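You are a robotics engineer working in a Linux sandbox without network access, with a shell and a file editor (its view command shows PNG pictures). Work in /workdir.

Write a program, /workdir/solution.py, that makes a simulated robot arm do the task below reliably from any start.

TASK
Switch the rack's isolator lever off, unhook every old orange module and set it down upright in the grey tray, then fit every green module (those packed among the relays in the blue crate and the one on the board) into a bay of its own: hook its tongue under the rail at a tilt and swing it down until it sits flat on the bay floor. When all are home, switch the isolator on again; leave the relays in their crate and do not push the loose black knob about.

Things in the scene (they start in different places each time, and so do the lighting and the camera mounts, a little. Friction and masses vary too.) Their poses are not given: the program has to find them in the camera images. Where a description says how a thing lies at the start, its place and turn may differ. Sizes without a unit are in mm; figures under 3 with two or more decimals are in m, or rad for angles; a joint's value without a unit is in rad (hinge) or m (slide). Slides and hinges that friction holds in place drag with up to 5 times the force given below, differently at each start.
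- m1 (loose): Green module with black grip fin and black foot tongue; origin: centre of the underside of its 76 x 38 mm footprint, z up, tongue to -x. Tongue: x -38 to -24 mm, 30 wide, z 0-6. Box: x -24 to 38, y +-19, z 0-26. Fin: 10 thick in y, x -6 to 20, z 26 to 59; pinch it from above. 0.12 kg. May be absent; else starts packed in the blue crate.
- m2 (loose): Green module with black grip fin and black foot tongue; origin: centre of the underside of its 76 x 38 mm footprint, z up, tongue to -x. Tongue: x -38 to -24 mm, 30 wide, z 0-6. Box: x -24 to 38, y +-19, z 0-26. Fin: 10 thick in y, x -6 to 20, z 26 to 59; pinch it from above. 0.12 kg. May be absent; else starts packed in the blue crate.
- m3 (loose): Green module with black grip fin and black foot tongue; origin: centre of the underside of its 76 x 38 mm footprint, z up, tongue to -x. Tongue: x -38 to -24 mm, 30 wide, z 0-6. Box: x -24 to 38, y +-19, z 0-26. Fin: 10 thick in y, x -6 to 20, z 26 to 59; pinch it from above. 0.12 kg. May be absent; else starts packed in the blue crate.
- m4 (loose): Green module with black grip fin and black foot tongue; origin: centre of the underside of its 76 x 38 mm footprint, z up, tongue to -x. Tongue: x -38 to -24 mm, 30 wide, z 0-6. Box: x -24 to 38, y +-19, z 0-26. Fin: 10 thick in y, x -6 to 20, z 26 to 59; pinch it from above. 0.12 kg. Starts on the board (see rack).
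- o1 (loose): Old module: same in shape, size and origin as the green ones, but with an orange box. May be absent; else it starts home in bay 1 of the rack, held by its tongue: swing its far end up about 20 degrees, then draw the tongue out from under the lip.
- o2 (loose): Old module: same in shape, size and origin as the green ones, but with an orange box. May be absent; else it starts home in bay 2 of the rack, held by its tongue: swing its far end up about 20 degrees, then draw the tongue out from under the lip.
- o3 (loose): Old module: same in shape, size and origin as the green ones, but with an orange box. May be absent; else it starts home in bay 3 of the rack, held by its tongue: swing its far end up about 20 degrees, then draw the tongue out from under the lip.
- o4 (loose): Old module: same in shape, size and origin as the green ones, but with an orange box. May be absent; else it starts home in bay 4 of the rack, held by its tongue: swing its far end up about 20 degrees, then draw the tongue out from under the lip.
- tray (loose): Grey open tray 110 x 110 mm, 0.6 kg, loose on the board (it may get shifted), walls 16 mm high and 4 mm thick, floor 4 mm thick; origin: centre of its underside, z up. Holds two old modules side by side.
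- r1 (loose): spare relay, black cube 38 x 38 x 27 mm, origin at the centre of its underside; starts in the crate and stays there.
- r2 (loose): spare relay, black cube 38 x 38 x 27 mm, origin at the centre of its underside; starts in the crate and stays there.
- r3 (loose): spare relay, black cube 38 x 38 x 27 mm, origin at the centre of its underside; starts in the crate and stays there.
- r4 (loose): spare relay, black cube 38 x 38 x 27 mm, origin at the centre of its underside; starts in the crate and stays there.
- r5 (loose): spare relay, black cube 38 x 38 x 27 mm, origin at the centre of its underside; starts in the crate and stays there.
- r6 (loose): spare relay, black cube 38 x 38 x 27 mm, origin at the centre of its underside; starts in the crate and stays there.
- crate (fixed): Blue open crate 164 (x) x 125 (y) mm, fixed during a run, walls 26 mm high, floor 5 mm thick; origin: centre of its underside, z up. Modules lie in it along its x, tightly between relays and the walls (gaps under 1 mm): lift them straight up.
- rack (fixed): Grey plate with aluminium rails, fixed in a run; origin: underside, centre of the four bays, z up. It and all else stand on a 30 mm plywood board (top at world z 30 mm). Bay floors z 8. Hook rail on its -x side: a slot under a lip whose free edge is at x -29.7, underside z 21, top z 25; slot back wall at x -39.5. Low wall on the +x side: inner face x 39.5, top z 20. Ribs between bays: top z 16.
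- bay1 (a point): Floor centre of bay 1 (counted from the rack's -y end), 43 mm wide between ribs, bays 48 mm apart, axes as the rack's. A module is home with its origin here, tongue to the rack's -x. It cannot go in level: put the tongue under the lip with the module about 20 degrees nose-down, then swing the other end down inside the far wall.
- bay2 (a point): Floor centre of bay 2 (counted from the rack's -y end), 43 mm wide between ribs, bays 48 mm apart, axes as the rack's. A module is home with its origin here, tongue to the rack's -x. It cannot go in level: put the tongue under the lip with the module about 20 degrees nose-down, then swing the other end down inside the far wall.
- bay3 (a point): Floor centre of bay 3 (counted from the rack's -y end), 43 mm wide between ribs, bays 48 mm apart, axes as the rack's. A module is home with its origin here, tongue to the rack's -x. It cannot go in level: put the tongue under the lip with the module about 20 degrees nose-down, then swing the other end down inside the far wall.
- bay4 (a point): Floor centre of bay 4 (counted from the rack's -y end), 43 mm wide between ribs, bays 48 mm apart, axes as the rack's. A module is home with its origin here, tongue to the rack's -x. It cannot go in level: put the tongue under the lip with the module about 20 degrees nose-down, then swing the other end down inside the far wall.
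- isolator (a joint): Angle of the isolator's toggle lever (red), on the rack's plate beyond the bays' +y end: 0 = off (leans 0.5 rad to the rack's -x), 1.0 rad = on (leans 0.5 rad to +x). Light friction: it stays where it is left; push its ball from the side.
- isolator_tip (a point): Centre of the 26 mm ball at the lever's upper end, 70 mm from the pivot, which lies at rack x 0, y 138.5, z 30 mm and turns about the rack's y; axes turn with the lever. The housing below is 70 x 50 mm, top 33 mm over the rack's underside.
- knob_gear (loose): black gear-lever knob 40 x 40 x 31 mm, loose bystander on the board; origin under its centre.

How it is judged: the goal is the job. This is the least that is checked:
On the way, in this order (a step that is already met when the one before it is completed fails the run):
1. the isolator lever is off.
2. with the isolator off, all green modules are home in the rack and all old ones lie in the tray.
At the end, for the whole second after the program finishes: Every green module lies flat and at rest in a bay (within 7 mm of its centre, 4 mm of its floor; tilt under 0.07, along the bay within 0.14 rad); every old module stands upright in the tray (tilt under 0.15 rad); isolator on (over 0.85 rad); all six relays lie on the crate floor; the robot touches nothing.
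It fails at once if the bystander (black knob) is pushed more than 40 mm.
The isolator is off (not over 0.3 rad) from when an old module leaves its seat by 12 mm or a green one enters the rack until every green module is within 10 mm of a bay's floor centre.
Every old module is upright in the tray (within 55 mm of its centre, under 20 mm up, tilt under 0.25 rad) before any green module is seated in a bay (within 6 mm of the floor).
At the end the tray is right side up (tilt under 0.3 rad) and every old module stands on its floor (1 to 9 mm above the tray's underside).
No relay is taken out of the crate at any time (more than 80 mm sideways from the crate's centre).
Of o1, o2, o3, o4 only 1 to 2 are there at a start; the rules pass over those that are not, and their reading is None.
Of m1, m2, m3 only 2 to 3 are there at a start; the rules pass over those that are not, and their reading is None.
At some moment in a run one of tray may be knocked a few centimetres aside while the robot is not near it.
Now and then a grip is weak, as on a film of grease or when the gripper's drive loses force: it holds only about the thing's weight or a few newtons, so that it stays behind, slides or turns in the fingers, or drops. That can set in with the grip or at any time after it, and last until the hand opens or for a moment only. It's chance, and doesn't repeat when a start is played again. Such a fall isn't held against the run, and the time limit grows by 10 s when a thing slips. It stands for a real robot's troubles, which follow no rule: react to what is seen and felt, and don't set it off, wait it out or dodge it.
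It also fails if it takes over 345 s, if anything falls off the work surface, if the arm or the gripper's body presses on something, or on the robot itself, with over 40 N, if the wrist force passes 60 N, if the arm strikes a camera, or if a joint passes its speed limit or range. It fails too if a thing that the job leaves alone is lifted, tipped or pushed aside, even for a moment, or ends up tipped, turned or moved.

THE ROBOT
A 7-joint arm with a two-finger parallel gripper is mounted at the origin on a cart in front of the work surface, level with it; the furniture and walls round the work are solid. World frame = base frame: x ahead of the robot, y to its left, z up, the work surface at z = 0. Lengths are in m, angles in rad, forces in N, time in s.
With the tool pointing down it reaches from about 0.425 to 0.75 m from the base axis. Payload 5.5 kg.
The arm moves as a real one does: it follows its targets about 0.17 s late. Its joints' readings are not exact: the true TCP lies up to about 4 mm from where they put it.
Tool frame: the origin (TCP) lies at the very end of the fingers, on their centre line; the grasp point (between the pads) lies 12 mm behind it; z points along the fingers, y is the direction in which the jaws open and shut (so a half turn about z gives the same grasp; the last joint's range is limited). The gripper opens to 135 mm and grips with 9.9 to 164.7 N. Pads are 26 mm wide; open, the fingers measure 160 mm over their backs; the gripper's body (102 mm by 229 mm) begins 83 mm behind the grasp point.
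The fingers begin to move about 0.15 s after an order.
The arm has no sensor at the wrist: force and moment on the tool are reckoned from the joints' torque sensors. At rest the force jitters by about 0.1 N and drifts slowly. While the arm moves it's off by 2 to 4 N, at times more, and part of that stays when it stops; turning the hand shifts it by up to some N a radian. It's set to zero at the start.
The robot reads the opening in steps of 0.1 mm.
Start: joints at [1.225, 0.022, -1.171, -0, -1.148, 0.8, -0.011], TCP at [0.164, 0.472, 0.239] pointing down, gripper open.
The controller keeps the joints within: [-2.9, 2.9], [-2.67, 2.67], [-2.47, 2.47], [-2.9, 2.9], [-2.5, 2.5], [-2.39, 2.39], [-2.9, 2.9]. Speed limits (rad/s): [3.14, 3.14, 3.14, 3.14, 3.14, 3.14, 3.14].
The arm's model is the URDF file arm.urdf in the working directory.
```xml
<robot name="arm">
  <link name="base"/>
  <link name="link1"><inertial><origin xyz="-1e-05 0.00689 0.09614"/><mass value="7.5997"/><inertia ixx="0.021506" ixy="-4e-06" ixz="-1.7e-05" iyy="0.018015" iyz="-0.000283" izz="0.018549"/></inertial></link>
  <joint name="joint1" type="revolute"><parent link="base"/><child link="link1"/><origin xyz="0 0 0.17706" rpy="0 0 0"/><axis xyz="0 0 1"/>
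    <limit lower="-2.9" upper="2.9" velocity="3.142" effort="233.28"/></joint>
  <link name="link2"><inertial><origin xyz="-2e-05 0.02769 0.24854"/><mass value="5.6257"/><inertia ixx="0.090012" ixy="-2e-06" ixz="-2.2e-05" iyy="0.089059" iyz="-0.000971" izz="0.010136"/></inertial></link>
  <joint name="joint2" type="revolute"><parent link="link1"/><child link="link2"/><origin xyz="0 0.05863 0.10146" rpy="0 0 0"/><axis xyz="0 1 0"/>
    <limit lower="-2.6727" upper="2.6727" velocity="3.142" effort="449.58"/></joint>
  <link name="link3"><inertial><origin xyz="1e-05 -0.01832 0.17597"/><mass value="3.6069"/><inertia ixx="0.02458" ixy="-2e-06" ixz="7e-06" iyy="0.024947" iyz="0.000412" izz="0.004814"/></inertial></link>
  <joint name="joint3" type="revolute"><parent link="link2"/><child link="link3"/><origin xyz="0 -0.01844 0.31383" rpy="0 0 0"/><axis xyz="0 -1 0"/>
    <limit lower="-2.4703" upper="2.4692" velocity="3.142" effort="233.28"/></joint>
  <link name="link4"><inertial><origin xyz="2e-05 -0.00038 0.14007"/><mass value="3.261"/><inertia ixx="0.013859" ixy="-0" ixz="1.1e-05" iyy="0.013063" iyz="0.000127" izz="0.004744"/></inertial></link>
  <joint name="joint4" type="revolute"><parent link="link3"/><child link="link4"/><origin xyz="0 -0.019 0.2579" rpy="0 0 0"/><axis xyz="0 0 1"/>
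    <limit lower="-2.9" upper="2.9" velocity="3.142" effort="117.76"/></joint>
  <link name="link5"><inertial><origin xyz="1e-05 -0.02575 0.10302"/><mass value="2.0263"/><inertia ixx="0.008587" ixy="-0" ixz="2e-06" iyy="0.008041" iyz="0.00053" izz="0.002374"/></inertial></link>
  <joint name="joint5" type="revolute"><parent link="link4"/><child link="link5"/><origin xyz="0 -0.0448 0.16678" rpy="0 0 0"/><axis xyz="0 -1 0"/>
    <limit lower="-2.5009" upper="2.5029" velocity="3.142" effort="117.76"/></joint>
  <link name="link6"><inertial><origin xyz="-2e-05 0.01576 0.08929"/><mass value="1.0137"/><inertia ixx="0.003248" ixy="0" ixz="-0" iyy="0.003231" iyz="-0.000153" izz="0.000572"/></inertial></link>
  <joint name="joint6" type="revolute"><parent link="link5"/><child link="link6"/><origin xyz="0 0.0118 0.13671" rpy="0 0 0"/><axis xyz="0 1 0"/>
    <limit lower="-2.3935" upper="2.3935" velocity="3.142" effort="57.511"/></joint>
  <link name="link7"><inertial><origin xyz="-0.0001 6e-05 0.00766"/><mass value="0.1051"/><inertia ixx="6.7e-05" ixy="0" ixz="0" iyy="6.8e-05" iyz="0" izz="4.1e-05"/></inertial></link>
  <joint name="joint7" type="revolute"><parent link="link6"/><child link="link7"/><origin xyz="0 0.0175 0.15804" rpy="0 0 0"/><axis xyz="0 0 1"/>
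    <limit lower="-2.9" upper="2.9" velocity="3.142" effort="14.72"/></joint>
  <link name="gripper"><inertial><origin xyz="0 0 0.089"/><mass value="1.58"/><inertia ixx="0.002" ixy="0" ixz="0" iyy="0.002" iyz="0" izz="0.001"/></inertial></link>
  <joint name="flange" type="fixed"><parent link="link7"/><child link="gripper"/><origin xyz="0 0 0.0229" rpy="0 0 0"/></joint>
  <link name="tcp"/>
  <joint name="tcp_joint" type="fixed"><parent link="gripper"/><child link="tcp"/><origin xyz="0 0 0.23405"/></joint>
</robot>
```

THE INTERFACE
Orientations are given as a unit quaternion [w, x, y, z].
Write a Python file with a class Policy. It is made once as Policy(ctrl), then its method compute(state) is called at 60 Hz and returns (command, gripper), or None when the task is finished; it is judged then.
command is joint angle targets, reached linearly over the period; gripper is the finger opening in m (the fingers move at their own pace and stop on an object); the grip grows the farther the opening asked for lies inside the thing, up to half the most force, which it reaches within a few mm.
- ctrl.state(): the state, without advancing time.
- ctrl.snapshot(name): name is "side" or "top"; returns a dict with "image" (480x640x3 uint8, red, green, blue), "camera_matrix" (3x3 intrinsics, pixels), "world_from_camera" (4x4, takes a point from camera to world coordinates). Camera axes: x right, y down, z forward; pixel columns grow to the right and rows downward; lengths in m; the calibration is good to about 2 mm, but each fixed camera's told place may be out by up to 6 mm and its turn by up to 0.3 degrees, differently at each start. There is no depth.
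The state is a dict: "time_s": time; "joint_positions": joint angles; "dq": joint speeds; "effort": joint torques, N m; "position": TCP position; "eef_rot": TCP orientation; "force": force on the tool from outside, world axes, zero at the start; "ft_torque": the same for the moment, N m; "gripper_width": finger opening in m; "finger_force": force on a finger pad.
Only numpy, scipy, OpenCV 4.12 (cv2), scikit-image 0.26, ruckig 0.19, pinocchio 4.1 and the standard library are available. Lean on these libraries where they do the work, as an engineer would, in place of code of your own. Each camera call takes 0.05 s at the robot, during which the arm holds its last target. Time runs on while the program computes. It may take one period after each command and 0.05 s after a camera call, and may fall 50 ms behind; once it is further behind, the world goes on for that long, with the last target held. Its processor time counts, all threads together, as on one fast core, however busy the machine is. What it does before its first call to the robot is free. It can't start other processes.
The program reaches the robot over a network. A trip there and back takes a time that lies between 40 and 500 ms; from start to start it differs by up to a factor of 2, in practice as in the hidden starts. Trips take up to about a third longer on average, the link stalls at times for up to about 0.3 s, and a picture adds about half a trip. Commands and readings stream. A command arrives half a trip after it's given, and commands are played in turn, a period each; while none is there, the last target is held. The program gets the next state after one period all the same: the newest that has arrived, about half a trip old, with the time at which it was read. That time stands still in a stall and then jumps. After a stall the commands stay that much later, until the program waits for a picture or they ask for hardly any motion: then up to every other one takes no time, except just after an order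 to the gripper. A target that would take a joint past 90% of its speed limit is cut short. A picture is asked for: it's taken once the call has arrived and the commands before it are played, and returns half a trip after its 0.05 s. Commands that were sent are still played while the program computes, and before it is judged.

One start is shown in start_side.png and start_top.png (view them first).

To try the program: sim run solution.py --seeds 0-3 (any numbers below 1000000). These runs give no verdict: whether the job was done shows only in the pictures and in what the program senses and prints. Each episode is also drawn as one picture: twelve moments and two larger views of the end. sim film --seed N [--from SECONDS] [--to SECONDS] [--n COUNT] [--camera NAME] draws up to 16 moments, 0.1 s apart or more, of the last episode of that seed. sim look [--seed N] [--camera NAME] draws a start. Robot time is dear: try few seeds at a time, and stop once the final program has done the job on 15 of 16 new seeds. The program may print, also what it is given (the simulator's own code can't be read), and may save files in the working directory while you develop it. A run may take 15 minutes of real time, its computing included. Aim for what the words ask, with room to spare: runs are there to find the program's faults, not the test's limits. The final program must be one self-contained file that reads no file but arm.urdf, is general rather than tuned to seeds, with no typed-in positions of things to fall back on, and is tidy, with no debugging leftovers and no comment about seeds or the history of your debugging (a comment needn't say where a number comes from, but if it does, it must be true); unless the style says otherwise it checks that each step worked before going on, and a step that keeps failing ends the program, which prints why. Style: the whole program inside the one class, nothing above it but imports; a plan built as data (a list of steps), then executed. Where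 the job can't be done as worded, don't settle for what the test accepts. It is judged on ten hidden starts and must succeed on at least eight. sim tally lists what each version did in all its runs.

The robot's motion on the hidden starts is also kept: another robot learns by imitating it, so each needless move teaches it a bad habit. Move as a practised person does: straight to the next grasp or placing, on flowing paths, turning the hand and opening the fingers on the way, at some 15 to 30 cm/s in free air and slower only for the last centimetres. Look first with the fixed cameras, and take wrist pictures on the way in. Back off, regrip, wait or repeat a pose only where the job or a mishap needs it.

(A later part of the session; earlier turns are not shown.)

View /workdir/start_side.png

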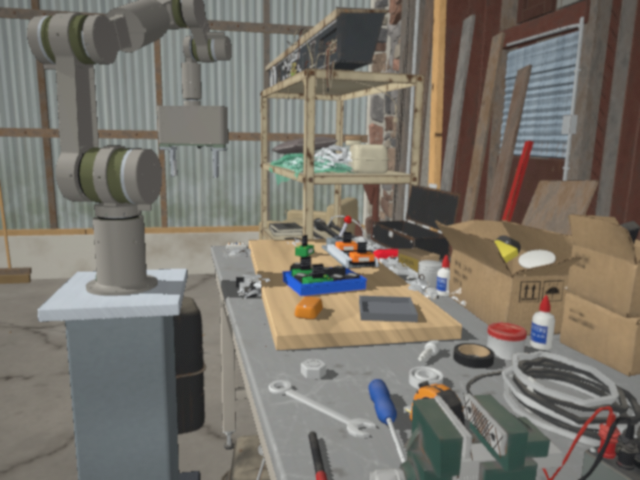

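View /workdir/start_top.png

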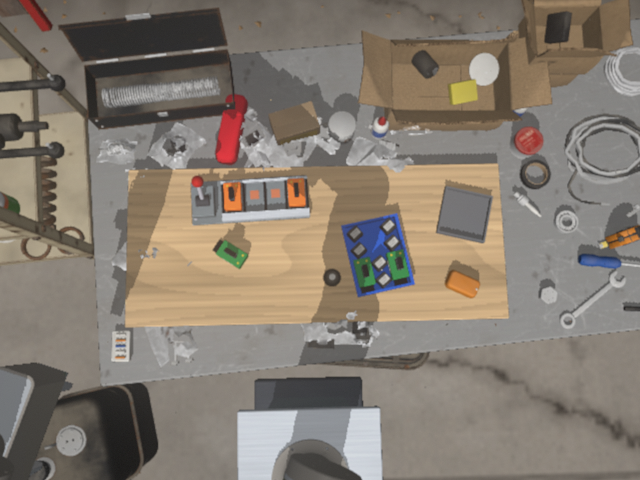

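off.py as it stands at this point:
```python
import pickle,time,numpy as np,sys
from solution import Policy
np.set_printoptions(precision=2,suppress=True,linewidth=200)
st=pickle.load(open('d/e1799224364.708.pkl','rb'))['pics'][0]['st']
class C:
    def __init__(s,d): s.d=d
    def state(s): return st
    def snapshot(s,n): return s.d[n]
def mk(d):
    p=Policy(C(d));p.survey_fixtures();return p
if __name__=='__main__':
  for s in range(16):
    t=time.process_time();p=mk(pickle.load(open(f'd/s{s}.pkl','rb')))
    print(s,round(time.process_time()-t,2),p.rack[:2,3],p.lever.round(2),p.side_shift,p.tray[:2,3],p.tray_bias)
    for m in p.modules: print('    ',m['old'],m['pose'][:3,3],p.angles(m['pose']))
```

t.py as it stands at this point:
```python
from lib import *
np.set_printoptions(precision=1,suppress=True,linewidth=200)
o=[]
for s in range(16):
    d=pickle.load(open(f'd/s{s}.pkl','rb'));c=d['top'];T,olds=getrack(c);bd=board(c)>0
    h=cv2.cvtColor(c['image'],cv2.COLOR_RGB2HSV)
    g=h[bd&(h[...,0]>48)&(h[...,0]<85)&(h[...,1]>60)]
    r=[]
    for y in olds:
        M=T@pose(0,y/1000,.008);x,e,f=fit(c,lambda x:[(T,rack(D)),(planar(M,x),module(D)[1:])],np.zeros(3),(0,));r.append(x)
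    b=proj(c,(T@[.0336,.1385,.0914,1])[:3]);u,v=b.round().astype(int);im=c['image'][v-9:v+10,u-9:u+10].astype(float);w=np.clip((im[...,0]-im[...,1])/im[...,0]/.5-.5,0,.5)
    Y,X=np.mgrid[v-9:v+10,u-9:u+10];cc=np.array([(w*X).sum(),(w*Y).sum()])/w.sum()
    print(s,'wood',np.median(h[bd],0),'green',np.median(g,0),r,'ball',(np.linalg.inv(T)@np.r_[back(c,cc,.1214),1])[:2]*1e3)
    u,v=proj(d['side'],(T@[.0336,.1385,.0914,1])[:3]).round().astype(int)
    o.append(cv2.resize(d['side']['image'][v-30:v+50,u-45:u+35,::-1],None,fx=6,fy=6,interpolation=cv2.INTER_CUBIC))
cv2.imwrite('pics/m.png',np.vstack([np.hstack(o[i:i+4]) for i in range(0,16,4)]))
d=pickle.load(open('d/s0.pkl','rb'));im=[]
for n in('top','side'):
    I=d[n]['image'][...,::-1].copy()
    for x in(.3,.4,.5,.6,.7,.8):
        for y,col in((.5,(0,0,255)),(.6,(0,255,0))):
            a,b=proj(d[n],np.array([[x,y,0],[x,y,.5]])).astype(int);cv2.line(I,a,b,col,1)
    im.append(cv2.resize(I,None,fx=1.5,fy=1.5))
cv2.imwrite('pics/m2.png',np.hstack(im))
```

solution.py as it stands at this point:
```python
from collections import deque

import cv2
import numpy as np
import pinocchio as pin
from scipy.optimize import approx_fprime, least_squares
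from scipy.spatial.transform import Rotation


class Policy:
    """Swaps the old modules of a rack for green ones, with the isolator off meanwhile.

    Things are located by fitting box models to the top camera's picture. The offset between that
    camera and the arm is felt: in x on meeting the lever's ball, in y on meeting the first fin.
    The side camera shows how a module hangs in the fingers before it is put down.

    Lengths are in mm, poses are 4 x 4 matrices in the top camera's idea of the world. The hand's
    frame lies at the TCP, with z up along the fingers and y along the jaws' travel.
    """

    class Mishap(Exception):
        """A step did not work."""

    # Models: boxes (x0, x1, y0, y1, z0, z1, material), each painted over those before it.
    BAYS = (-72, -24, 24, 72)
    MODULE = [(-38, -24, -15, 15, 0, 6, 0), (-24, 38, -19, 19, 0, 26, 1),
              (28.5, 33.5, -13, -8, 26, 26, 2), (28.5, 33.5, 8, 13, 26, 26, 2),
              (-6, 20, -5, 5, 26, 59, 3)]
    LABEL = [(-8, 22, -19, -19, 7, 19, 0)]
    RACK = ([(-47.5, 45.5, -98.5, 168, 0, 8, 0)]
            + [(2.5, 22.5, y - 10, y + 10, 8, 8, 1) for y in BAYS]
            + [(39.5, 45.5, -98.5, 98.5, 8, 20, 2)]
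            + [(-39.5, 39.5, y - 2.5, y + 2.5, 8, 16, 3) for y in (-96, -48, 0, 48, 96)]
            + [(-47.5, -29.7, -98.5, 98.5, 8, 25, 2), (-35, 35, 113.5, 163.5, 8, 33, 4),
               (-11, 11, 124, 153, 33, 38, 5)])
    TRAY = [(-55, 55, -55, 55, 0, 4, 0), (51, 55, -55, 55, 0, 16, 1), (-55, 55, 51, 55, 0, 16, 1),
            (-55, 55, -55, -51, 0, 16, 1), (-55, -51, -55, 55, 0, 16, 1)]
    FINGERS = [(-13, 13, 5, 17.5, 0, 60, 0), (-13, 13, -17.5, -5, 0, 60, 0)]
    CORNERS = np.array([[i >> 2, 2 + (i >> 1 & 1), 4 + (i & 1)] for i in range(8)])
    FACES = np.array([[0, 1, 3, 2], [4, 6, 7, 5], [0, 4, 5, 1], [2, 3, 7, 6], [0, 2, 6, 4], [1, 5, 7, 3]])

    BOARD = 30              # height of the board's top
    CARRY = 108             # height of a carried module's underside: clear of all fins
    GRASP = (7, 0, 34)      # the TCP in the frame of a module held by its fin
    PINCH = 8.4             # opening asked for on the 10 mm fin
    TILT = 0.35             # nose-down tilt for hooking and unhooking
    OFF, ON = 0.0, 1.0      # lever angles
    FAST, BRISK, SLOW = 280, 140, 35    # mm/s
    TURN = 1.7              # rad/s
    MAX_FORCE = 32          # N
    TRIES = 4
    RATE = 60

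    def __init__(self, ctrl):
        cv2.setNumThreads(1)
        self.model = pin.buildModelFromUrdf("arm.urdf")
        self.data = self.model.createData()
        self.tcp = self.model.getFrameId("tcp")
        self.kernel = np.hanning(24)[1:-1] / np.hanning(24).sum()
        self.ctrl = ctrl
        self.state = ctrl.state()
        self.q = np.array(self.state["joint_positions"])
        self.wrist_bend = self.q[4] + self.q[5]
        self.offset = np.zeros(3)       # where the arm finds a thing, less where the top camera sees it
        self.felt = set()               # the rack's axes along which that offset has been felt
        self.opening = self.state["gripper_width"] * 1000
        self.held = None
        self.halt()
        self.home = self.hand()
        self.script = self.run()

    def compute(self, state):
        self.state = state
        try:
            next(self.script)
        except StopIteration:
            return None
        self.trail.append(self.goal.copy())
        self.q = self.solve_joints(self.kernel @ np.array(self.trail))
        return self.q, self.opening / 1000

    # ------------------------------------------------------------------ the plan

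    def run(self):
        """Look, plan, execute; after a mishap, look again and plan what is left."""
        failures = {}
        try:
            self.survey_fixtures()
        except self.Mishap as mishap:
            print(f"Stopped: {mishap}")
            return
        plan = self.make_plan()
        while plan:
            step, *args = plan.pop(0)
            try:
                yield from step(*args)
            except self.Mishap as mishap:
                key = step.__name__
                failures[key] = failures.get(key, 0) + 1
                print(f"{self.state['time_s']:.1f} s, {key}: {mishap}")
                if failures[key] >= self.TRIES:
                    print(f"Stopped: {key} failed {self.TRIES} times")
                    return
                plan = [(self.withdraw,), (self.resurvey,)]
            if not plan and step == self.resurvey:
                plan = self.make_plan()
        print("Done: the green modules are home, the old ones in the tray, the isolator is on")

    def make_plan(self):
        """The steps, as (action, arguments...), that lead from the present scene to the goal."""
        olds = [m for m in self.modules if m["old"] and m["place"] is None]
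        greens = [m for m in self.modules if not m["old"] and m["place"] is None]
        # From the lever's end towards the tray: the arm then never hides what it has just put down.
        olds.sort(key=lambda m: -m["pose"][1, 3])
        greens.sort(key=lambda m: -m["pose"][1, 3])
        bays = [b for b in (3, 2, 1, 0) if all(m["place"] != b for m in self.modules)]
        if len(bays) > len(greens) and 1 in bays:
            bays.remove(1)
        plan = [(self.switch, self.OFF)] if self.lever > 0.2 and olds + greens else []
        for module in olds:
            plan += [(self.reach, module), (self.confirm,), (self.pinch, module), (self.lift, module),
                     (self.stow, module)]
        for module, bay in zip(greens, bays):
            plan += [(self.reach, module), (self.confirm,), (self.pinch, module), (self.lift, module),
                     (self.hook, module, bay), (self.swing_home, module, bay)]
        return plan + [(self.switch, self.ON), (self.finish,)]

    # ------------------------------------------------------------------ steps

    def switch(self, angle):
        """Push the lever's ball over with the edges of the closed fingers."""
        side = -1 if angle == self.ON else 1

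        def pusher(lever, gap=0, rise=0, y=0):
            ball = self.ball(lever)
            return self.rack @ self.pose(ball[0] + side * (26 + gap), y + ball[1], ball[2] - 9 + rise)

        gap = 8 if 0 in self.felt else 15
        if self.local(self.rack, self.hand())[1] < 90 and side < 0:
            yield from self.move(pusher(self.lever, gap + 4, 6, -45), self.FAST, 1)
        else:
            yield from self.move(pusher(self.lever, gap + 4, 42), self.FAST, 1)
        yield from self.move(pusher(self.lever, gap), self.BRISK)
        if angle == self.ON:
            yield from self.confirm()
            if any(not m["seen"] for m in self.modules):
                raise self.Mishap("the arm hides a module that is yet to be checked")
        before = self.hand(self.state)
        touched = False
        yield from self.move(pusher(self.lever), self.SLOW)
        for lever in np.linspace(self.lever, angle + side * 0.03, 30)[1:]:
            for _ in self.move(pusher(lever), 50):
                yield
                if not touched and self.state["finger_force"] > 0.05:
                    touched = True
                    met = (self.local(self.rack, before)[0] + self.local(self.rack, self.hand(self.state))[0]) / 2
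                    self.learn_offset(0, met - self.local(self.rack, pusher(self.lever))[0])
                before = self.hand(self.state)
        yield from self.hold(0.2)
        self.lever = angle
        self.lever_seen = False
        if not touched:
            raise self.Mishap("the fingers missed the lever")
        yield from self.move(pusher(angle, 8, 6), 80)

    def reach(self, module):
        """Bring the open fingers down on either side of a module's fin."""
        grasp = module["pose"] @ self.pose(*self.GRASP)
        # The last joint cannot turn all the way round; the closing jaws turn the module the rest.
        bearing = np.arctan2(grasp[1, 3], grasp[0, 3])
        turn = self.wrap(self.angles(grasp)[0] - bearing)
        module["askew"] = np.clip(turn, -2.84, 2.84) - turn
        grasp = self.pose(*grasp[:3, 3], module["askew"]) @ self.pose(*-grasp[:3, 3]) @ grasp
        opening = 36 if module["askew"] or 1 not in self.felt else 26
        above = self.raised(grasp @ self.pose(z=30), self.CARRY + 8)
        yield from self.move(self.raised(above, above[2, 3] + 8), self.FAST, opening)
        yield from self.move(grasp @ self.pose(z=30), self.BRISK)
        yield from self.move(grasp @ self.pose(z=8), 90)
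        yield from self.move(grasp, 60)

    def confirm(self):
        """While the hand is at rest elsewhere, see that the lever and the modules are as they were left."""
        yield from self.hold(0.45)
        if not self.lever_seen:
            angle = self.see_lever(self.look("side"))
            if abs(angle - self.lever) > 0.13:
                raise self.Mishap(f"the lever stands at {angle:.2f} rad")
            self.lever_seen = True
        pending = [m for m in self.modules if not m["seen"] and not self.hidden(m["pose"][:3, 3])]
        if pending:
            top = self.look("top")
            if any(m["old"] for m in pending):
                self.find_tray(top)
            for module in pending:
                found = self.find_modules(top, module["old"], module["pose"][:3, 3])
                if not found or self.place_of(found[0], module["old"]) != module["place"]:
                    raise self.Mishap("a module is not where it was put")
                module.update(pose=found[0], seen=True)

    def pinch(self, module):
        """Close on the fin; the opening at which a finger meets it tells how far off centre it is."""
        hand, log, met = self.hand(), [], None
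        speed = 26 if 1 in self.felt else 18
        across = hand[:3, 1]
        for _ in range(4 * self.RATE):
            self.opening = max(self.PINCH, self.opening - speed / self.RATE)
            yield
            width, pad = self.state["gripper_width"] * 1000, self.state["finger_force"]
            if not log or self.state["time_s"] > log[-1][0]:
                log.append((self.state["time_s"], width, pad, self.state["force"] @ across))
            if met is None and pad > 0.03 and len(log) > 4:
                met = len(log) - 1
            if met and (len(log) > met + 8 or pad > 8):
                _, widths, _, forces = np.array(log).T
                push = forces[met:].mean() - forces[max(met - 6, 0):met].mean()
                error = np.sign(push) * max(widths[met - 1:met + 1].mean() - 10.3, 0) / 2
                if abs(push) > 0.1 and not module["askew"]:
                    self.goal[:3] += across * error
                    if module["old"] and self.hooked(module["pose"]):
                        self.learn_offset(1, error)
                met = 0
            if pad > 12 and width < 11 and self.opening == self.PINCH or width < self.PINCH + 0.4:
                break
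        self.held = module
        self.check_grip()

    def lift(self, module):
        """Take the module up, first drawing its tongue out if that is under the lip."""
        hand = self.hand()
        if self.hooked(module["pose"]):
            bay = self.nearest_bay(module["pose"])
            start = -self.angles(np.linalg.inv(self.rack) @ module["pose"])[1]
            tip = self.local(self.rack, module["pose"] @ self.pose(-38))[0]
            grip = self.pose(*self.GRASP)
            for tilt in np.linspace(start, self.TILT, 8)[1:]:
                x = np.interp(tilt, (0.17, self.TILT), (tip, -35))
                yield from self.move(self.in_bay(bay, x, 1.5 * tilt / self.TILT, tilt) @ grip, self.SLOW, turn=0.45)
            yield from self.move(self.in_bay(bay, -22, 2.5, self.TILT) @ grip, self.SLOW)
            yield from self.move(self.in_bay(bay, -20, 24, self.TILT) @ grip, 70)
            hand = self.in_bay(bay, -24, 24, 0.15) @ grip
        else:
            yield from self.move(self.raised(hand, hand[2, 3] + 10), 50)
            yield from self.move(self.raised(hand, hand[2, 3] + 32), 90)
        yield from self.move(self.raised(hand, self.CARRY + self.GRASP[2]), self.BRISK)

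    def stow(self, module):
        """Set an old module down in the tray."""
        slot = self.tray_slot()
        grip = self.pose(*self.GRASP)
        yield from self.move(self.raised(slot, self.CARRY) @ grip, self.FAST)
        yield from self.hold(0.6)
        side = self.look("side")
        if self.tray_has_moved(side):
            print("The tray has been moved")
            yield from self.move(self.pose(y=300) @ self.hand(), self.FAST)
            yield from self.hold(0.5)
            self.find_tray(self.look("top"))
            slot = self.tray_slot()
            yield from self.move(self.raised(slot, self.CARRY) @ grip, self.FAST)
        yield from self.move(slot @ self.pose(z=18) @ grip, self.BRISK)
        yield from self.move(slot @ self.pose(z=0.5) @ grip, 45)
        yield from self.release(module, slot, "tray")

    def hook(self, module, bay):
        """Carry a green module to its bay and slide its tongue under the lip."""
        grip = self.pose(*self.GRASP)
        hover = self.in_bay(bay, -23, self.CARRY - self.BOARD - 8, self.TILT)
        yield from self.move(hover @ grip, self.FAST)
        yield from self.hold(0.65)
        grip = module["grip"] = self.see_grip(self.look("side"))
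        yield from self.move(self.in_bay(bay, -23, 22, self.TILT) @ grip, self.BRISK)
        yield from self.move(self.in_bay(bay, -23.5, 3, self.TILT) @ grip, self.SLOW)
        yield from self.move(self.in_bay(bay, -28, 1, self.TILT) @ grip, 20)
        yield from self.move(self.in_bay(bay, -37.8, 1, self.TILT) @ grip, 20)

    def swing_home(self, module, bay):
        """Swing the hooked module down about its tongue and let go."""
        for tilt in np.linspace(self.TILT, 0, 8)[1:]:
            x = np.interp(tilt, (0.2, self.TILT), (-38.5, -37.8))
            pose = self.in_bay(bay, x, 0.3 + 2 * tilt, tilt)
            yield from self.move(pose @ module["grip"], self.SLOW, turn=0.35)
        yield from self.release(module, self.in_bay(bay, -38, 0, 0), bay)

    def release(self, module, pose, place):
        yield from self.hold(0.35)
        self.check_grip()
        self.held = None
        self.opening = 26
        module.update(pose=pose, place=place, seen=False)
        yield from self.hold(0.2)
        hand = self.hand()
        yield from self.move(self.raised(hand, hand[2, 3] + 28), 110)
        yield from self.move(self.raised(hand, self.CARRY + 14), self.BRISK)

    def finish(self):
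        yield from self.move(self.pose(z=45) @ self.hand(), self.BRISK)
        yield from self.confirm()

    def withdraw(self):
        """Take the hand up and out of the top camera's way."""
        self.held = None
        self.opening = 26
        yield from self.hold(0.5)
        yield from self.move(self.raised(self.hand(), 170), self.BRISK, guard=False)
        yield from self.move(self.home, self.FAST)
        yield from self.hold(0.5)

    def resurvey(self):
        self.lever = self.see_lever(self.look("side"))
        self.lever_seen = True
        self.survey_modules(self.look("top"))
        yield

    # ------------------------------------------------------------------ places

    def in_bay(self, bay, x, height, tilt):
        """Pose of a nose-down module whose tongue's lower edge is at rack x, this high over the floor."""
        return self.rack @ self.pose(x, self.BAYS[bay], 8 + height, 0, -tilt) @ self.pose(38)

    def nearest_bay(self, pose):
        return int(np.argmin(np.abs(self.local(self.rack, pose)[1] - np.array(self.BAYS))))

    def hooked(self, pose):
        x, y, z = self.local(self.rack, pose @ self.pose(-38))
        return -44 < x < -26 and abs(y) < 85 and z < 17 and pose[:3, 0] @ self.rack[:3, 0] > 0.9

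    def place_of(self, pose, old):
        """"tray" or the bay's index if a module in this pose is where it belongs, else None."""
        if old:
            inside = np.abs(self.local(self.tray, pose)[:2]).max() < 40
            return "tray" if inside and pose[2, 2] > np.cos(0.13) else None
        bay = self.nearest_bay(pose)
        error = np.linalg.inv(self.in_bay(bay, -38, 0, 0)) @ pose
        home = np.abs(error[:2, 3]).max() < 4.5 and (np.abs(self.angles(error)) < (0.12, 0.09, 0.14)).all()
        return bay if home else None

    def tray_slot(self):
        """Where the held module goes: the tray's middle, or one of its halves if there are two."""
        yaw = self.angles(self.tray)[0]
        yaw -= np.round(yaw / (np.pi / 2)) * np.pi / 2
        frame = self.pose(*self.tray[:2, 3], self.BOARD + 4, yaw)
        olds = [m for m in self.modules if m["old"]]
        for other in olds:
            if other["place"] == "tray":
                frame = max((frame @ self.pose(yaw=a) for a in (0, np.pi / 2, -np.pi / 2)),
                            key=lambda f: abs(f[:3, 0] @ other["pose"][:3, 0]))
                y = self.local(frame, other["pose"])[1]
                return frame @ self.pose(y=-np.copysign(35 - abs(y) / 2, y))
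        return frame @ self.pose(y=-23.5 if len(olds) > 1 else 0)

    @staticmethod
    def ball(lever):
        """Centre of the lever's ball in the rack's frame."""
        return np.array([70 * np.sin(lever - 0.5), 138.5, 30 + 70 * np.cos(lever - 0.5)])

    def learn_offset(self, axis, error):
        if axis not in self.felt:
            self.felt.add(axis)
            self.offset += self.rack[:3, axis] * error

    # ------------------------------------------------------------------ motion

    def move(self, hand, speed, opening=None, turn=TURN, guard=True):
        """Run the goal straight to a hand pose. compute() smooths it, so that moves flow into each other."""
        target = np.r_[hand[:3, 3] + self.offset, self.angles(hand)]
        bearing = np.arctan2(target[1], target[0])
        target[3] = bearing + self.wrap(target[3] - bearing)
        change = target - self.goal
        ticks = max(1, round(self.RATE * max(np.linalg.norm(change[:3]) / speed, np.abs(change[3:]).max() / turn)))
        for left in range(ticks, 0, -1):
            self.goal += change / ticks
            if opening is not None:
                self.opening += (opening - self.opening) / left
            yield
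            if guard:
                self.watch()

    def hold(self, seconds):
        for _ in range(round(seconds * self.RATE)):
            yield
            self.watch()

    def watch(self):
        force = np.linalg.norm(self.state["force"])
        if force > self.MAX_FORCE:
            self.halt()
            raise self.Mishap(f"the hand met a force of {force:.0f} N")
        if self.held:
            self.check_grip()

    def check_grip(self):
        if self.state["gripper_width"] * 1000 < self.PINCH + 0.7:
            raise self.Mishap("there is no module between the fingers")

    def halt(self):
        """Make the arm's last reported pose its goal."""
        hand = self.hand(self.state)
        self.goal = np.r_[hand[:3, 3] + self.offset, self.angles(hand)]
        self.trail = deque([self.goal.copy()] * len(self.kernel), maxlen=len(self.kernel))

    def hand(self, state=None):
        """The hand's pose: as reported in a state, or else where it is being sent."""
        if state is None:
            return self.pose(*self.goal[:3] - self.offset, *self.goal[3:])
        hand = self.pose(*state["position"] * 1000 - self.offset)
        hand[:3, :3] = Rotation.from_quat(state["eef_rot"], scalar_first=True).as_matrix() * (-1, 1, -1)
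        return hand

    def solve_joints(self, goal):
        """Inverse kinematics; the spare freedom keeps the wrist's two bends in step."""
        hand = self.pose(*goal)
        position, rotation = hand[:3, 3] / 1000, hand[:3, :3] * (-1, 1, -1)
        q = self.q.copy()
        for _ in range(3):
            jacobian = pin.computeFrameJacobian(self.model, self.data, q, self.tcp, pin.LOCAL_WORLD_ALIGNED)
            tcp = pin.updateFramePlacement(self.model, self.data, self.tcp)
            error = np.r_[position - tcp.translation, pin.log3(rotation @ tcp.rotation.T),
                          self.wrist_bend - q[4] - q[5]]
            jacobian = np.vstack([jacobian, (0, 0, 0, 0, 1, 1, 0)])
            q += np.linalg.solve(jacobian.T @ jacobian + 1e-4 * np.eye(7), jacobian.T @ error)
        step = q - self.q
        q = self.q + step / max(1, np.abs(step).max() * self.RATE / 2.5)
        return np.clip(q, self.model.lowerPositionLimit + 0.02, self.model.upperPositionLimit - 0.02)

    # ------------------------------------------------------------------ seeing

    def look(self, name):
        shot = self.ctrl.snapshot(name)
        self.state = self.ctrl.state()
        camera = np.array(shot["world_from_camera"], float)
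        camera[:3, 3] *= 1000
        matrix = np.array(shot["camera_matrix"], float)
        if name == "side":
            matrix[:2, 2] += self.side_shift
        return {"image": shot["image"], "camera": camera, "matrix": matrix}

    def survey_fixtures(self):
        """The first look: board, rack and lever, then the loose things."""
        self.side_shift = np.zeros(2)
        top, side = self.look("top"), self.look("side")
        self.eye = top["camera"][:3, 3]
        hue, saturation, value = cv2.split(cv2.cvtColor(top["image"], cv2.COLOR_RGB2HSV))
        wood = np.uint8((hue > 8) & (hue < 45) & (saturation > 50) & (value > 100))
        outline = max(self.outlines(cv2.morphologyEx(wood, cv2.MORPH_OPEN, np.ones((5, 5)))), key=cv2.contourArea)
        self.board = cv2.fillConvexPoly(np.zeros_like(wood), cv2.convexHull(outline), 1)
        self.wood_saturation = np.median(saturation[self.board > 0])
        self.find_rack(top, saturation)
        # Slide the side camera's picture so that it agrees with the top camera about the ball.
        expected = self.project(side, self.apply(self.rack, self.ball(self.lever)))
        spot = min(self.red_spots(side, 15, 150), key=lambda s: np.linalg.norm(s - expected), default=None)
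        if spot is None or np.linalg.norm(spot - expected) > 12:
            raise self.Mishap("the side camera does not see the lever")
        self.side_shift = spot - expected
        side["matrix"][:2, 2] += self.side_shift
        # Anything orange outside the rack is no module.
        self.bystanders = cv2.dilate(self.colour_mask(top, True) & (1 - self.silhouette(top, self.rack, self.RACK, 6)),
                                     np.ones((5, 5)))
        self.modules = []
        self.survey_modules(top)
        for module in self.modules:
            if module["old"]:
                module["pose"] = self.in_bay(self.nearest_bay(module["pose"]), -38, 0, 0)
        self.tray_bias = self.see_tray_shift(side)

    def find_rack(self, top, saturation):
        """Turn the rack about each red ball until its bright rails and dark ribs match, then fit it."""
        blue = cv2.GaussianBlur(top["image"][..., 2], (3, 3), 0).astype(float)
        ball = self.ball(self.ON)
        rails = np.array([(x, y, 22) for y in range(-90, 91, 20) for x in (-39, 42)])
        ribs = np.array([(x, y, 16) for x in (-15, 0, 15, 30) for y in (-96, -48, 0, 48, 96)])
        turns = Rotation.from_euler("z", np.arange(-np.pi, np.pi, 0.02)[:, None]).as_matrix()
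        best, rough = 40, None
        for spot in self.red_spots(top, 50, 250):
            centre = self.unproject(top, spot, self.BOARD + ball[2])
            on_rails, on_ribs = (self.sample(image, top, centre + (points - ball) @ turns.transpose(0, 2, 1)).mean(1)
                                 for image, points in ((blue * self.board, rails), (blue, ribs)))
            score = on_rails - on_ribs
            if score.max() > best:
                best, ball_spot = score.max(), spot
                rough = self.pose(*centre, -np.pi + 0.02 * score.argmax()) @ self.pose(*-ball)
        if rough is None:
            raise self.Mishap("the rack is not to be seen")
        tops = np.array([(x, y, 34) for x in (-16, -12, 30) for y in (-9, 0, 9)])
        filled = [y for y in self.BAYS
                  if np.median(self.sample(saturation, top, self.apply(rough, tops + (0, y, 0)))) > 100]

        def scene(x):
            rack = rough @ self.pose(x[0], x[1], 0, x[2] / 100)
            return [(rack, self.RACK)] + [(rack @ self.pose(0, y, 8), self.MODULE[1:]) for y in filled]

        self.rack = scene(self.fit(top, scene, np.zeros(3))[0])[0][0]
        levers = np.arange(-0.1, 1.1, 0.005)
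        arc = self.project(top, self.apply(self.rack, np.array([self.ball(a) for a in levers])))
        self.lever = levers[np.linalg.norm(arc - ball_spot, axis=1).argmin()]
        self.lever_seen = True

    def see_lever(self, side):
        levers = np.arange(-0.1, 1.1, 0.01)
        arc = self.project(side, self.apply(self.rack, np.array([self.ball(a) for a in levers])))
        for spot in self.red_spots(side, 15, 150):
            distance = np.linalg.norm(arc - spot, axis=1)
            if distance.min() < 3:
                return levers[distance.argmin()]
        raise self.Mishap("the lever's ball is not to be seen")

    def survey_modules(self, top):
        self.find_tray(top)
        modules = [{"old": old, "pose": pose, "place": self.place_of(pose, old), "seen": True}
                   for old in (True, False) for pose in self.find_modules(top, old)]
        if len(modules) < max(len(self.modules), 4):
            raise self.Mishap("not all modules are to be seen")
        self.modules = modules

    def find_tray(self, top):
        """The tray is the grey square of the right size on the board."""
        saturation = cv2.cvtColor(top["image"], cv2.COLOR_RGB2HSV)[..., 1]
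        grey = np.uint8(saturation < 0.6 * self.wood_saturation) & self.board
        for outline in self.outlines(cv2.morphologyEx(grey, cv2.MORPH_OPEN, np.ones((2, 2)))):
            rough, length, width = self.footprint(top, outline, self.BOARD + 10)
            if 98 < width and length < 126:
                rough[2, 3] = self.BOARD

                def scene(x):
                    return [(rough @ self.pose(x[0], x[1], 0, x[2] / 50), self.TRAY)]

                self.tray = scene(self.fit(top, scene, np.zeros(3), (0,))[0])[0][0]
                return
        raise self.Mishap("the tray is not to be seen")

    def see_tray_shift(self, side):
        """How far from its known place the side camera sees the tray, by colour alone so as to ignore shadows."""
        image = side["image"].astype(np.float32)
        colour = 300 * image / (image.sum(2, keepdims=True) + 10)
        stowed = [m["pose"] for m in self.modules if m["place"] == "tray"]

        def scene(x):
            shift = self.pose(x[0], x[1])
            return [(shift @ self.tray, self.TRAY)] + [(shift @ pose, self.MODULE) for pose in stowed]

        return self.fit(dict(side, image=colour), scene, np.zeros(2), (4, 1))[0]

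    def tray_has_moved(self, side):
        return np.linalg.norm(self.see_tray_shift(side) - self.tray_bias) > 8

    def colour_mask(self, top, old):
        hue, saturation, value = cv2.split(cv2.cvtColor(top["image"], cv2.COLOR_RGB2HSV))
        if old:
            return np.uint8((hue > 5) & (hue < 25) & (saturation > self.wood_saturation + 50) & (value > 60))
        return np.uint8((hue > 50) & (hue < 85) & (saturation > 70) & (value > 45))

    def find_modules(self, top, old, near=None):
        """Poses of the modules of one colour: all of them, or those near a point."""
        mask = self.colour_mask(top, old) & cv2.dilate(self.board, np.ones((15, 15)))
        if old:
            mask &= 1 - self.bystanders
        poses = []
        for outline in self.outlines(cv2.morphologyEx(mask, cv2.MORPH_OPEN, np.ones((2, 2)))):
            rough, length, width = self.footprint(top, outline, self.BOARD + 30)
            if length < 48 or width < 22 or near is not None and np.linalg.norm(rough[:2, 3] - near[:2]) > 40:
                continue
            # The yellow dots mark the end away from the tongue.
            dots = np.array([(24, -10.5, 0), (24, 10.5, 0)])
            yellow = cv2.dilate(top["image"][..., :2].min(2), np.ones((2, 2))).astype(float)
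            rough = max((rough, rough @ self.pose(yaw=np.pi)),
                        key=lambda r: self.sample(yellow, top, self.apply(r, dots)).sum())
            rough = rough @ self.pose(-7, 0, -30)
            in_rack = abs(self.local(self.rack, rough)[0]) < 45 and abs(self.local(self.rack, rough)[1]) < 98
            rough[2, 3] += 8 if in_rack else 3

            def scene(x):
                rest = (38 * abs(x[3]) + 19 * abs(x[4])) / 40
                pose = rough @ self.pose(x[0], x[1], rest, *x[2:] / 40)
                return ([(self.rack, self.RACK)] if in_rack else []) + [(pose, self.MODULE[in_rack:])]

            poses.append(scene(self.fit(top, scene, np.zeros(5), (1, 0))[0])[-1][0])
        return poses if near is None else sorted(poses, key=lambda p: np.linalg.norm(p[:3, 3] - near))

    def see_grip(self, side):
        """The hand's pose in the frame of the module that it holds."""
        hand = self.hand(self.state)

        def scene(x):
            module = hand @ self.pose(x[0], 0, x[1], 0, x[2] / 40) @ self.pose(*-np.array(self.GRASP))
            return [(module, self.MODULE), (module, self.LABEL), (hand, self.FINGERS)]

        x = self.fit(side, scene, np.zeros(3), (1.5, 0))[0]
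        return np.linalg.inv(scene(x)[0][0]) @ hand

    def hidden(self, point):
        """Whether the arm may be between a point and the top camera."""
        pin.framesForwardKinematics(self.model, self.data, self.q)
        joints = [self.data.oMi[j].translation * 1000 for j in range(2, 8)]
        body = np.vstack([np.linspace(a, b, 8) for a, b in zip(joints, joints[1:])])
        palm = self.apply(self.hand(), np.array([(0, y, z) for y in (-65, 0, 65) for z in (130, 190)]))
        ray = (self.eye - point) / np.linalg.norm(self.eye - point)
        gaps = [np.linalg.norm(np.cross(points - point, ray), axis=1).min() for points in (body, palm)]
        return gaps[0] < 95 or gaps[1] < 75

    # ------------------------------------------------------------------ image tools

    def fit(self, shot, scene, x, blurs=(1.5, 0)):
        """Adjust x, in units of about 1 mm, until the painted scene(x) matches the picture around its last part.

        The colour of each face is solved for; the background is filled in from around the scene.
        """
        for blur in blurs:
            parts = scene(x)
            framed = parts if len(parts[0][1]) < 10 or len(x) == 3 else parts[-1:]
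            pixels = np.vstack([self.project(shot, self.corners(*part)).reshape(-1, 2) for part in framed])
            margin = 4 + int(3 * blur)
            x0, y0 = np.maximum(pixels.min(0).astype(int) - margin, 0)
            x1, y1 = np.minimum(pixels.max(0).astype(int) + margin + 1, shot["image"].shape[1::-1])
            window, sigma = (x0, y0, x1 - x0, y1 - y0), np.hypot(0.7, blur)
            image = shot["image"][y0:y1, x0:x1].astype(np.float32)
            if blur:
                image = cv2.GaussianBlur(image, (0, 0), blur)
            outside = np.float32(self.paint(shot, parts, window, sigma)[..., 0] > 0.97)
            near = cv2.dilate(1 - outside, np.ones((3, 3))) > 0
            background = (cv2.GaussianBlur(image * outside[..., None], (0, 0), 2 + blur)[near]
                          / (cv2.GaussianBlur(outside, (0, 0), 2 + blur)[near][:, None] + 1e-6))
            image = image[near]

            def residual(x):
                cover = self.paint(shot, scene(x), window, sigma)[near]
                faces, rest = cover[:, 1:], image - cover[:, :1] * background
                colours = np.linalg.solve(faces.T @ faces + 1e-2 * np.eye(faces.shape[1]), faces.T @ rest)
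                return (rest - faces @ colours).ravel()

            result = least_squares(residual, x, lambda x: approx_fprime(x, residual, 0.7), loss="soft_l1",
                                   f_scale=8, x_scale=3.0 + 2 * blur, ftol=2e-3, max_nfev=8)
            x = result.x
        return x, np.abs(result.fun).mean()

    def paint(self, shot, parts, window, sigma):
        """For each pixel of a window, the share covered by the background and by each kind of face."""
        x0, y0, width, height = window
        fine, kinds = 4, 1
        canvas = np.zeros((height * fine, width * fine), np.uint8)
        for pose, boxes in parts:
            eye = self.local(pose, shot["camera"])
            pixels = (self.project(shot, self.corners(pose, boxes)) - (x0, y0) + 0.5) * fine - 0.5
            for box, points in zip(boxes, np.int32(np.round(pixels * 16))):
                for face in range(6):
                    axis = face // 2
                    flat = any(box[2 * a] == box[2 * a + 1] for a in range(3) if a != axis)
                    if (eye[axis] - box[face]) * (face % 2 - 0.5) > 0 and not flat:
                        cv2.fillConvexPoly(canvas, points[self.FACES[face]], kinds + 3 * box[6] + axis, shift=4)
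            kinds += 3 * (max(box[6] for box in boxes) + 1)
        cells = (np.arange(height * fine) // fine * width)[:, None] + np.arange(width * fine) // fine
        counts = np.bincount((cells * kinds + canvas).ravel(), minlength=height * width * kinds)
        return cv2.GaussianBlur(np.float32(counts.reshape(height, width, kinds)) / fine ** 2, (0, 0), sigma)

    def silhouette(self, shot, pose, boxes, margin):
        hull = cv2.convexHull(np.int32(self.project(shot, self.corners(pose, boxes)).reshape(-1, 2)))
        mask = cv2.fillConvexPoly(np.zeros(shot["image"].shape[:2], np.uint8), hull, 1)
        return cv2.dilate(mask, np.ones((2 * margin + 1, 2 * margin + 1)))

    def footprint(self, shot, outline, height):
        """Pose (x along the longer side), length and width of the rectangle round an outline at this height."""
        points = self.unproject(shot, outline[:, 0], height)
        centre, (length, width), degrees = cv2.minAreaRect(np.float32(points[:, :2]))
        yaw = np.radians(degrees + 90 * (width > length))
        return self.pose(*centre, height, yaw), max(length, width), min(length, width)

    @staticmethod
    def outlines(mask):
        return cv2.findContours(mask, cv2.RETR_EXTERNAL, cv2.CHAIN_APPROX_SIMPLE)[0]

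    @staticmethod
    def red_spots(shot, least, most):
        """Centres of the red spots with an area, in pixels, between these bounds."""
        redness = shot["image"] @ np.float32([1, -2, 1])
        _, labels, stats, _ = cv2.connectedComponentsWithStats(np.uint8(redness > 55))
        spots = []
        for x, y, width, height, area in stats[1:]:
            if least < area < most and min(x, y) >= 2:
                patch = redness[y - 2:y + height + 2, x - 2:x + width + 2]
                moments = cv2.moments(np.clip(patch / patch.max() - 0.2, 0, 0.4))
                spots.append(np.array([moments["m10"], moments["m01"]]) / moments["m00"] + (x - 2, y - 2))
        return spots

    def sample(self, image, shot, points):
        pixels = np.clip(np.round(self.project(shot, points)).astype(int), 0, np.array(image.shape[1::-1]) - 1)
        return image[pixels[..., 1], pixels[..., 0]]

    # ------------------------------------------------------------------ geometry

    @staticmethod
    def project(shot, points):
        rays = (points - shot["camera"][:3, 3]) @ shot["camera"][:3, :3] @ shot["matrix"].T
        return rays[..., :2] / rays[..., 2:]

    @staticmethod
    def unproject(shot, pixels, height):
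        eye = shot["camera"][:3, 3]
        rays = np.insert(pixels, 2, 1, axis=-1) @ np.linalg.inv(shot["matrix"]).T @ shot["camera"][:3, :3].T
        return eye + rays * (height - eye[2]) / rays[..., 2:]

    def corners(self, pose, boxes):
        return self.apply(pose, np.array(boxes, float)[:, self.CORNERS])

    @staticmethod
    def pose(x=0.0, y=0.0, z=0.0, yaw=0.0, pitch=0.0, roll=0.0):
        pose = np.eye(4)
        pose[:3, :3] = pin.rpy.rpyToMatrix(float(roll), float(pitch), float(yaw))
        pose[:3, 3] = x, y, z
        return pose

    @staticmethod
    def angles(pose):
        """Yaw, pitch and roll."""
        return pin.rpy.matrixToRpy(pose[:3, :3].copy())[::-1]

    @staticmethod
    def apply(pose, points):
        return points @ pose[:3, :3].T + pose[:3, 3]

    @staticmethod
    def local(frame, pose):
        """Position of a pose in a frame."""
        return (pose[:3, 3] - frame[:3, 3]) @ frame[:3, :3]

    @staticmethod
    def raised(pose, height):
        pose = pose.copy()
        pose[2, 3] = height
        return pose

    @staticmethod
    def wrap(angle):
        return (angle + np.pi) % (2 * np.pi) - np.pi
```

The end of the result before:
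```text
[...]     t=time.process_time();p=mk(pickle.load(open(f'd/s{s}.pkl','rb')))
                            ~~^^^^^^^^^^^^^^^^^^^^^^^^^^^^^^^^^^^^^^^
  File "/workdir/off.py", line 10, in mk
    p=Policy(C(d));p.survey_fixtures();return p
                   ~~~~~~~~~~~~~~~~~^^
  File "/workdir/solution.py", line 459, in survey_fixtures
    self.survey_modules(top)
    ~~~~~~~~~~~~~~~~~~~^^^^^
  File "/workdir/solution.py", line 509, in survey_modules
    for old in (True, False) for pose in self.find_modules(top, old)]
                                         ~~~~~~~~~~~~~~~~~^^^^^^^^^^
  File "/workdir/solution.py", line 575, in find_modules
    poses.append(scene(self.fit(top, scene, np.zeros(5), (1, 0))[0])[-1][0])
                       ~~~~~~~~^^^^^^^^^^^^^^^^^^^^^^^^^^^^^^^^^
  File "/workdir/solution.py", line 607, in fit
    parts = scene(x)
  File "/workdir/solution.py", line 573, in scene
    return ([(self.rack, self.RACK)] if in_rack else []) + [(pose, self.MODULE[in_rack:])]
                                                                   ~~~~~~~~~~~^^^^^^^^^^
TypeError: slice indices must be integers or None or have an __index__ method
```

```bash
cd /workdir; python - <<'E'
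s=open('solution.py').read()
def R(a,b):
    global s
    assert s.count(a)==1,a
    s=s.replace(a,b)
R('''                return ([(self.rack, self.RACK)] if in_rack else []) + [(pose, self.MODULE[in_rack:])]

            poses.append(scene(self.fit(top, scene, np.zeros(5), (1, 0))[0])[-1][0])''','''                return [(pose, self.MODULE[1:] if in_rack else self.MODULE)]

            backdrop = [(self.rack, self.RACK)] if in_rack else []
            poses.append(scene(self.fit(top, scene, np.zeros(5), (1, 0), backdrop)[0])[0][0])''')
R("blurs=(1.5, 0)):","blurs=(1.5, 0), backdrop=()):")
R(" matches the picture around its last part."," matches the picture.")
R('''            framed = parts if len(parts[0][1]) < 10 or len(x) == 3 else parts[-1:]
''','')
R("for part in framed","for part in parts")
R("self.paint(shot, parts, window, sigma)[..., 0]","self.paint(shot, [*backdrop, *parts], window, sigma)[..., 0]")
R("self.paint(shot, scene(x), window","self.paint(shot, [*backdrop, *scene(x)], window")
open('solution.py','w').write(s)
E
OMP_NUM_THREADS=1 python off.py
```

```text
0 0.43 [589.61 134.  ] 0.98 [-1.65  0.04] [ 548.04 -277.81] [-1.44 -4.02]
     True [594.32 157.53  38.  ] [-0.2  0.   0. ]
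     False [443.66 205.46  34.  ] [-0.13 -0.02 -0.01]
     False [462.08 -65.65  36.38] [ 0.1  -0.01  0.17]
     False [ 468.82 -144.57   35.15] [0.09 0.02 0.08]
     False [542.29 -99.76  35.06] [0.09 0.01 0.08]
1 0.39 [543.4  165.42] 0.98 [3.49 1.06] [ 507.07 -325.31] [ 2.62 -5.15]
     True [547.63 141.8   38.  ] [ 0.18 -0.    0.  ]
     False [399.68 159.3   34.73] [ 1.34 -0.04  0.02]
     False [ 466.47 -131.51   34.68] [-0.03  0.04 -0.  ]
     False [544.73 -95.95  34.04] [-0.03  0.02  0.02]
2 0.35 [582.25  27.25] 0.91 [-2.23 -2.02] [ 601.61 -365.26] [ 0.2  -0.09]
     True [586.2   50.92  38.  ] [-0.17  0.    0.  ]
     False [412.93 195.89  37.89] [ 1.02 -0.05  0.15]
     False [ 420.96 -182.81   39.99] [-0.15  0.04  0.28]
     False [ 504.43 -159.2    38.66] [-0.14  0.01  0.28]
3 0.37 [610.02 105.57] 0.92 [0.74 1.19] [ 429.28 -358.56] [-0.49  7.57]
     True [612.4   33.61  38.  ] [ 0.03 -0.    0.  ]
     False [472.81 162.5   34.73] [ 0.26 -0.04  0.02]
     False [ 512.61 -134.4    35.07] [-0.13  0.02  0.07]
     False [523.21 -57.77  34.28] [-0.13  0.01  0.06]
     False [ 593.93 -107.21   34.57] [-0.13  0.02  0.04]
4 0.49 [578.45 197.2 ] 0.91 [ 0.84 -0.83] [ 584.93 -355.2 ] [ 3.07 -9.15]
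     True [565.93 126.29  38.  ] [-0.17  0.    0.  ]
     True [574.28 173.56  38.  ] [-0.17  0.    0.  ]
     False [415.55 101.66  33.78] [-0.32 -0.01  0.01]
     False [ 448.   -131.61   33.76] [-0.12  0.02  0.01]
     False [458.59 -53.79  34.44] [-0.11  0.01  0.05]
5 0.38 [587.23 109.31] 0.97 [-1.16 -2.62] [ 591.66 -356.76] [-0.36  3.72]
     True [585.07  85.41  38.  ] [-0.09  0.    0.  ]
     False [454.37   0.5   34.4 ] [ 2.67 -0.    0.07]
     False [ 457.13 -194.04   33.46] [-0.18 -0.    0.02]
     False [ 471.5  -116.91   34.12] [-0.17 -0.    0.06]
     False [ 539.73 -169.14   34.18] [-0.18 -0.    0.06]
6 0.49 [497.03 220.57] 1.0 [ 1.03 -1.51] [ 497.61 -343.99] [ 2.66 14.89]
     True [493.58 148.65  38.  ] [-0.05  0.    0.  ]
     True [498.17 244.54  38.  ] [-0.05  0.    0.  ]
     False [ 512.23 -200.8    34.76] [-0.06  0.02  0.05]
     False [ 518.14 -123.64   34.26] [-0.05 -0.01  0.04]
     False [529.92 -26.97  33.49] [-0.43 -0.01  0.  ]
     False [ 590.07 -166.43   36.85] [-0.06  0.06  0.09]
7 0.54 [599.7  137.11] 0.92 [-2.04 -1.15] [ 585.36 -354.91] [ 0.9  11.58]
     True [591.88  65.54  38.  ] [-0.11  0.    0.  ]
     True [597.09 113.25  38.  ] [-0.11  0.    0.  ]
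     False [429.22  59.13  34.46] [-1.22 -0.03  0.02]
     False [ 530.43 -118.22   35.34] [0.15 0.   0.12]
     False [ 540.79 -197.1    34.05] [0.13 0.01 0.04]
8 0.4 [459.75 169.84] 0.98 [1.04 0.46] [ 589.75 -378.31] [0.35 0.67]
     True [467.91  98.31  38.  ] [ 0.11 -0.    0.  ]
     False [525.04  -8.02  33.82] [-2.92 -0.02 -0.01]
     False [ 527.55 -233.58   33.83] [-0.04 -0.    0.04]
     False [ 531.31 -155.62   34.53] [-0.02 -0.01  0.06]
     False [ 605.51 -199.71   34.05] [-0.05  0.02  0.02]
9 0.52 [613.4  160.16] 0.96 [-4.32 -1.48] [ 542.98 -341.78] [ -5.67 -11.63]
     True [610.76 184.02  38.  ] [ 0.11 -0.    0.  ]
     True [616.04 136.31  38.  ] [ 0.11 -0.    0.  ]
     False [471.28 119.15  34.44] [-0.9  -0.04 -0.  ]
     False [470.14 -23.95  34.18] [0.17 0.01 0.05]
     False [ 483.89 -101.37   34.1 ] [ 0.17 -0.02  0.01]
10 0.54 [491.92 193.03] 0.93 [-1.02 -2.18] [ 586.08 -377.62] [ 1.23 -1.29]
     True [488.52 169.27  38.  ] [-0.14  0.    0.  ]
     True [502.12 264.31  38.  ] [-0.14  0.    0.  ]
     False [ 445.79 -127.09   34.4 ] [0.14 0.01 0.06]
     False [ 528.02 -155.44   34.2 ] [ 0.13 -0.01  0.04]
     False [532.21   8.31  35.07] [-0.47 -0.04 -0.03]
11 0.41 [570.26 192.12] 0.95 [ 1.57 -2.16] [ 585.12 -307.12] [3.69 1.98]
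     True [574.69 215.7   38.  ] [-0.19  0.    0.  ]
     False [403.35 217.48  37.32] [-2.05 -0.03  0.17]
     False [435.34 -69.74  37.44] [-0.11 -0.03  0.18]
     False [446.14   1.15  33.82] [-0.15 -0.02 -0.01]
12 0.51 [587.11 133.71] 0.94 [-2.73 -0.52] [ 516.75 -358.51] [-0.05  0.01]
     True [590.27 157.5   38.  ] [-0.13  0.    0.  ]
     True [596.61 205.08  38.  ] [-0.13  0.    0.  ]
     False [398.92 224.94  34.74] [ 2.75 -0.03  0.03]
     False [ 497.46 -165.17   33.8 ] [-0.15 -0.01  0.02]
     False [510.21 -87.54  35.4 ] [-0.15 -0.03  0.06]
     False [ 579.31 -136.7    35.39] [-0.16  0.    0.13]
13 0.31 [586.73 183.22] 0.97 [-1.46 -1.19] [ 512.08 -316.03] [-1.15  2.93]
     True [593.54 254.9   38.  ] [-0.09  0.    0.  ]
     False [458.13 173.6   33.87] [ 0.99 -0.02  0.01]
     False [472.84 -83.09  33.21] [-0.19 -0.    0.  ]
     False [487.68  -9.67  34.26] [-0.19 -0.01 -0.06]
14 0.58 [570.17  53.3 ] 0.92 [-0.21  1.05] [ 448.39 -336.07] [3.21 9.61]
     True [559.59 124.52  38.  ] [ 0.15 -0.    0.  ]
     True [566.65  77.04  38.  ] [ 0.15 -0.    0.  ]
     False [395.33 186.61  33.92] [-0.93 -0.   -0.05]
     False [ 518.87 -123.86   34.85] [0.1  0.02 0.05]
     False [ 526.14 -202.13   33.91] [0.09 0.02 0.01]
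     False [ 599.55 -156.89   33.5 ] [0.08 0.01 0.01]
15 0.61 [549.93 216.35] 0.98 [0.64 0.2 ] [ 519.9  -374.11] [-0.3 -4.4]
     True [554.24 239.96  38.  ] [-0.18  0.    0.  ]
     True [562.86 287.18  38.  ] [-0.18  0.    0.  ]
     False [428.59  37.09  33.62] [ 0.92 -0.01  0.01]
     False [ 526.06 -245.61   35.11] [-0.04  0.04  0.04]
     False [ 532.43 -168.     34.06] [-0.04 -0.    0.05]
     False [ 605.3  -210.36   35.76] [-0.08  0.04  0.07]
```

```bash
cd /workdir; python - <<'E'
s=open('solution.py').read()
def R(a,b):
    global s
    assert s.count(a)==1,a
    s=s.replace(a,b)
R("backdrop=()):","backdrop=(), shade=0.1):")
R('''background is filled in from around the scene.
        """
''','''background is filled in from around the scene.
        Brightness counts only with the weight `shade`, so that shadows mislead little.
        """
        def tint(colours):
            return colours * (shade + 300 / (np.abs(colours).sum(1, keepdims=True) + 20))

''')
R("            image = image[near]\n","            image = image[near]\n            wanted = tint(image)\n")
R('''                faces, rest = cover[:, 1:], image - cover[:, :1] * background
''','''                faces, behind = cover[:, 1:], cover[:, :1] * background
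''')
R("faces.T @ rest)","faces.T @ (image - behind))")
R("(rest - faces @ colours).ravel()","(wanted - tint(behind + faces @ colours)).ravel()")
R("self.fit(top, scene, np.zeros(3))[0]","self.fit(top, scene, np.zeros(3), shade=1)[0]")
R('''tray, by colour alone so as to ignore shadows."""
        image = side["image"].astype(np.float32)
        colour = 300 * image / (image.sum(2, keepdims=True) + 10)
''','''tray."""
''')
R("self.fit(dict(side, image=colour), scene, np.zeros(2), (4, 1))","self.fit(side, scene, np.zeros(2), (4, 1), shade=0)")
open('solution.py','w').write(s)
E
cat > t.py <<'E'
from off import *
P=[(mk(d),d) for d in (pickle.load(open(f'd/s{s}.pkl','rb')) for s in range(16))]
for sh in (0,.05,.1,.3):
    Policy.fit.__defaults__=((1.5,0),(),sh);A=[];O=[]
    for p,d in P:
        top=p.look('top')
        A+=[p.angles(m)[1:] for m in p.find_modules(top,False)]
        for m in p.find_modules(top,True):
            e=np.linalg.inv(p.in_bay(p.nearest_bay(m),-38,0,0))@m;O.append(np.r_[e[:2,3],p.angles(e)*100])
    A=np.array(A)*100;O=np.array(O);print(sh,A.mean(0),A.std(0),abs(A).max(0),O.mean(0),O.std(0),abs(O).max(0))
print([p.tray_bias for p,d in P])
E
OMP_NUM_THREADS=1 python t.py
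```

```text
0 [-0.39  5.03] [2.39 5.87] [ 6.12 25.67] [-0.57  0.42 13.14 -0.37  2.95] [ 2.36  1.09 62.37  2.95  1.15] [  8.22   2.99 312.25   8.63   5.23]
0.05 [-0.18  4.84] [2.16 6.12] [ 5.94 26.08] [-0.32  0.5  13.01 -0.62  2.94] [ 2.31  0.99 62.35  2.18  1.05] [  9.31   2.44 312.01   5.73   5.  ]
0.1 [0.2 4.6] [2.15 5.35] [ 5.59 25.18] [-0.34  0.47 13.09 -0.43  2.77] [ 2.48  0.97 62.35  2.08  1.16] [ 10.3    2.19 312.08   5.5    5.32]
0.3 [0.11 4.43] [2.33 5.43] [ 6.43 24.36] [-0.04  0.61 13.03 -0.52  2.89] [ 2.25  0.88 62.44  1.18  1.16] [ 10.7    2.8  312.48   2.93   5.63]
[array([-2.02, -4.85]), array([ 1.12, -7.87]), array([-0., -0.]), array([0.14, 6.74]), array([  3.08, -10.39]), array([ 0.36, -0.14]), array([ 1.46, 10.02]), array([-1.8 ,  4.18]), array([1.89, 0.58]), array([ -5.59, -12.55]), array([ 0.88, -1.74]), array([2.54, 0.78]), array([ 0.97, -0.1 ]), array([-1.48, -0.02]), array([-0.43, -1.82]), array([-2.38, -5.13])]
```

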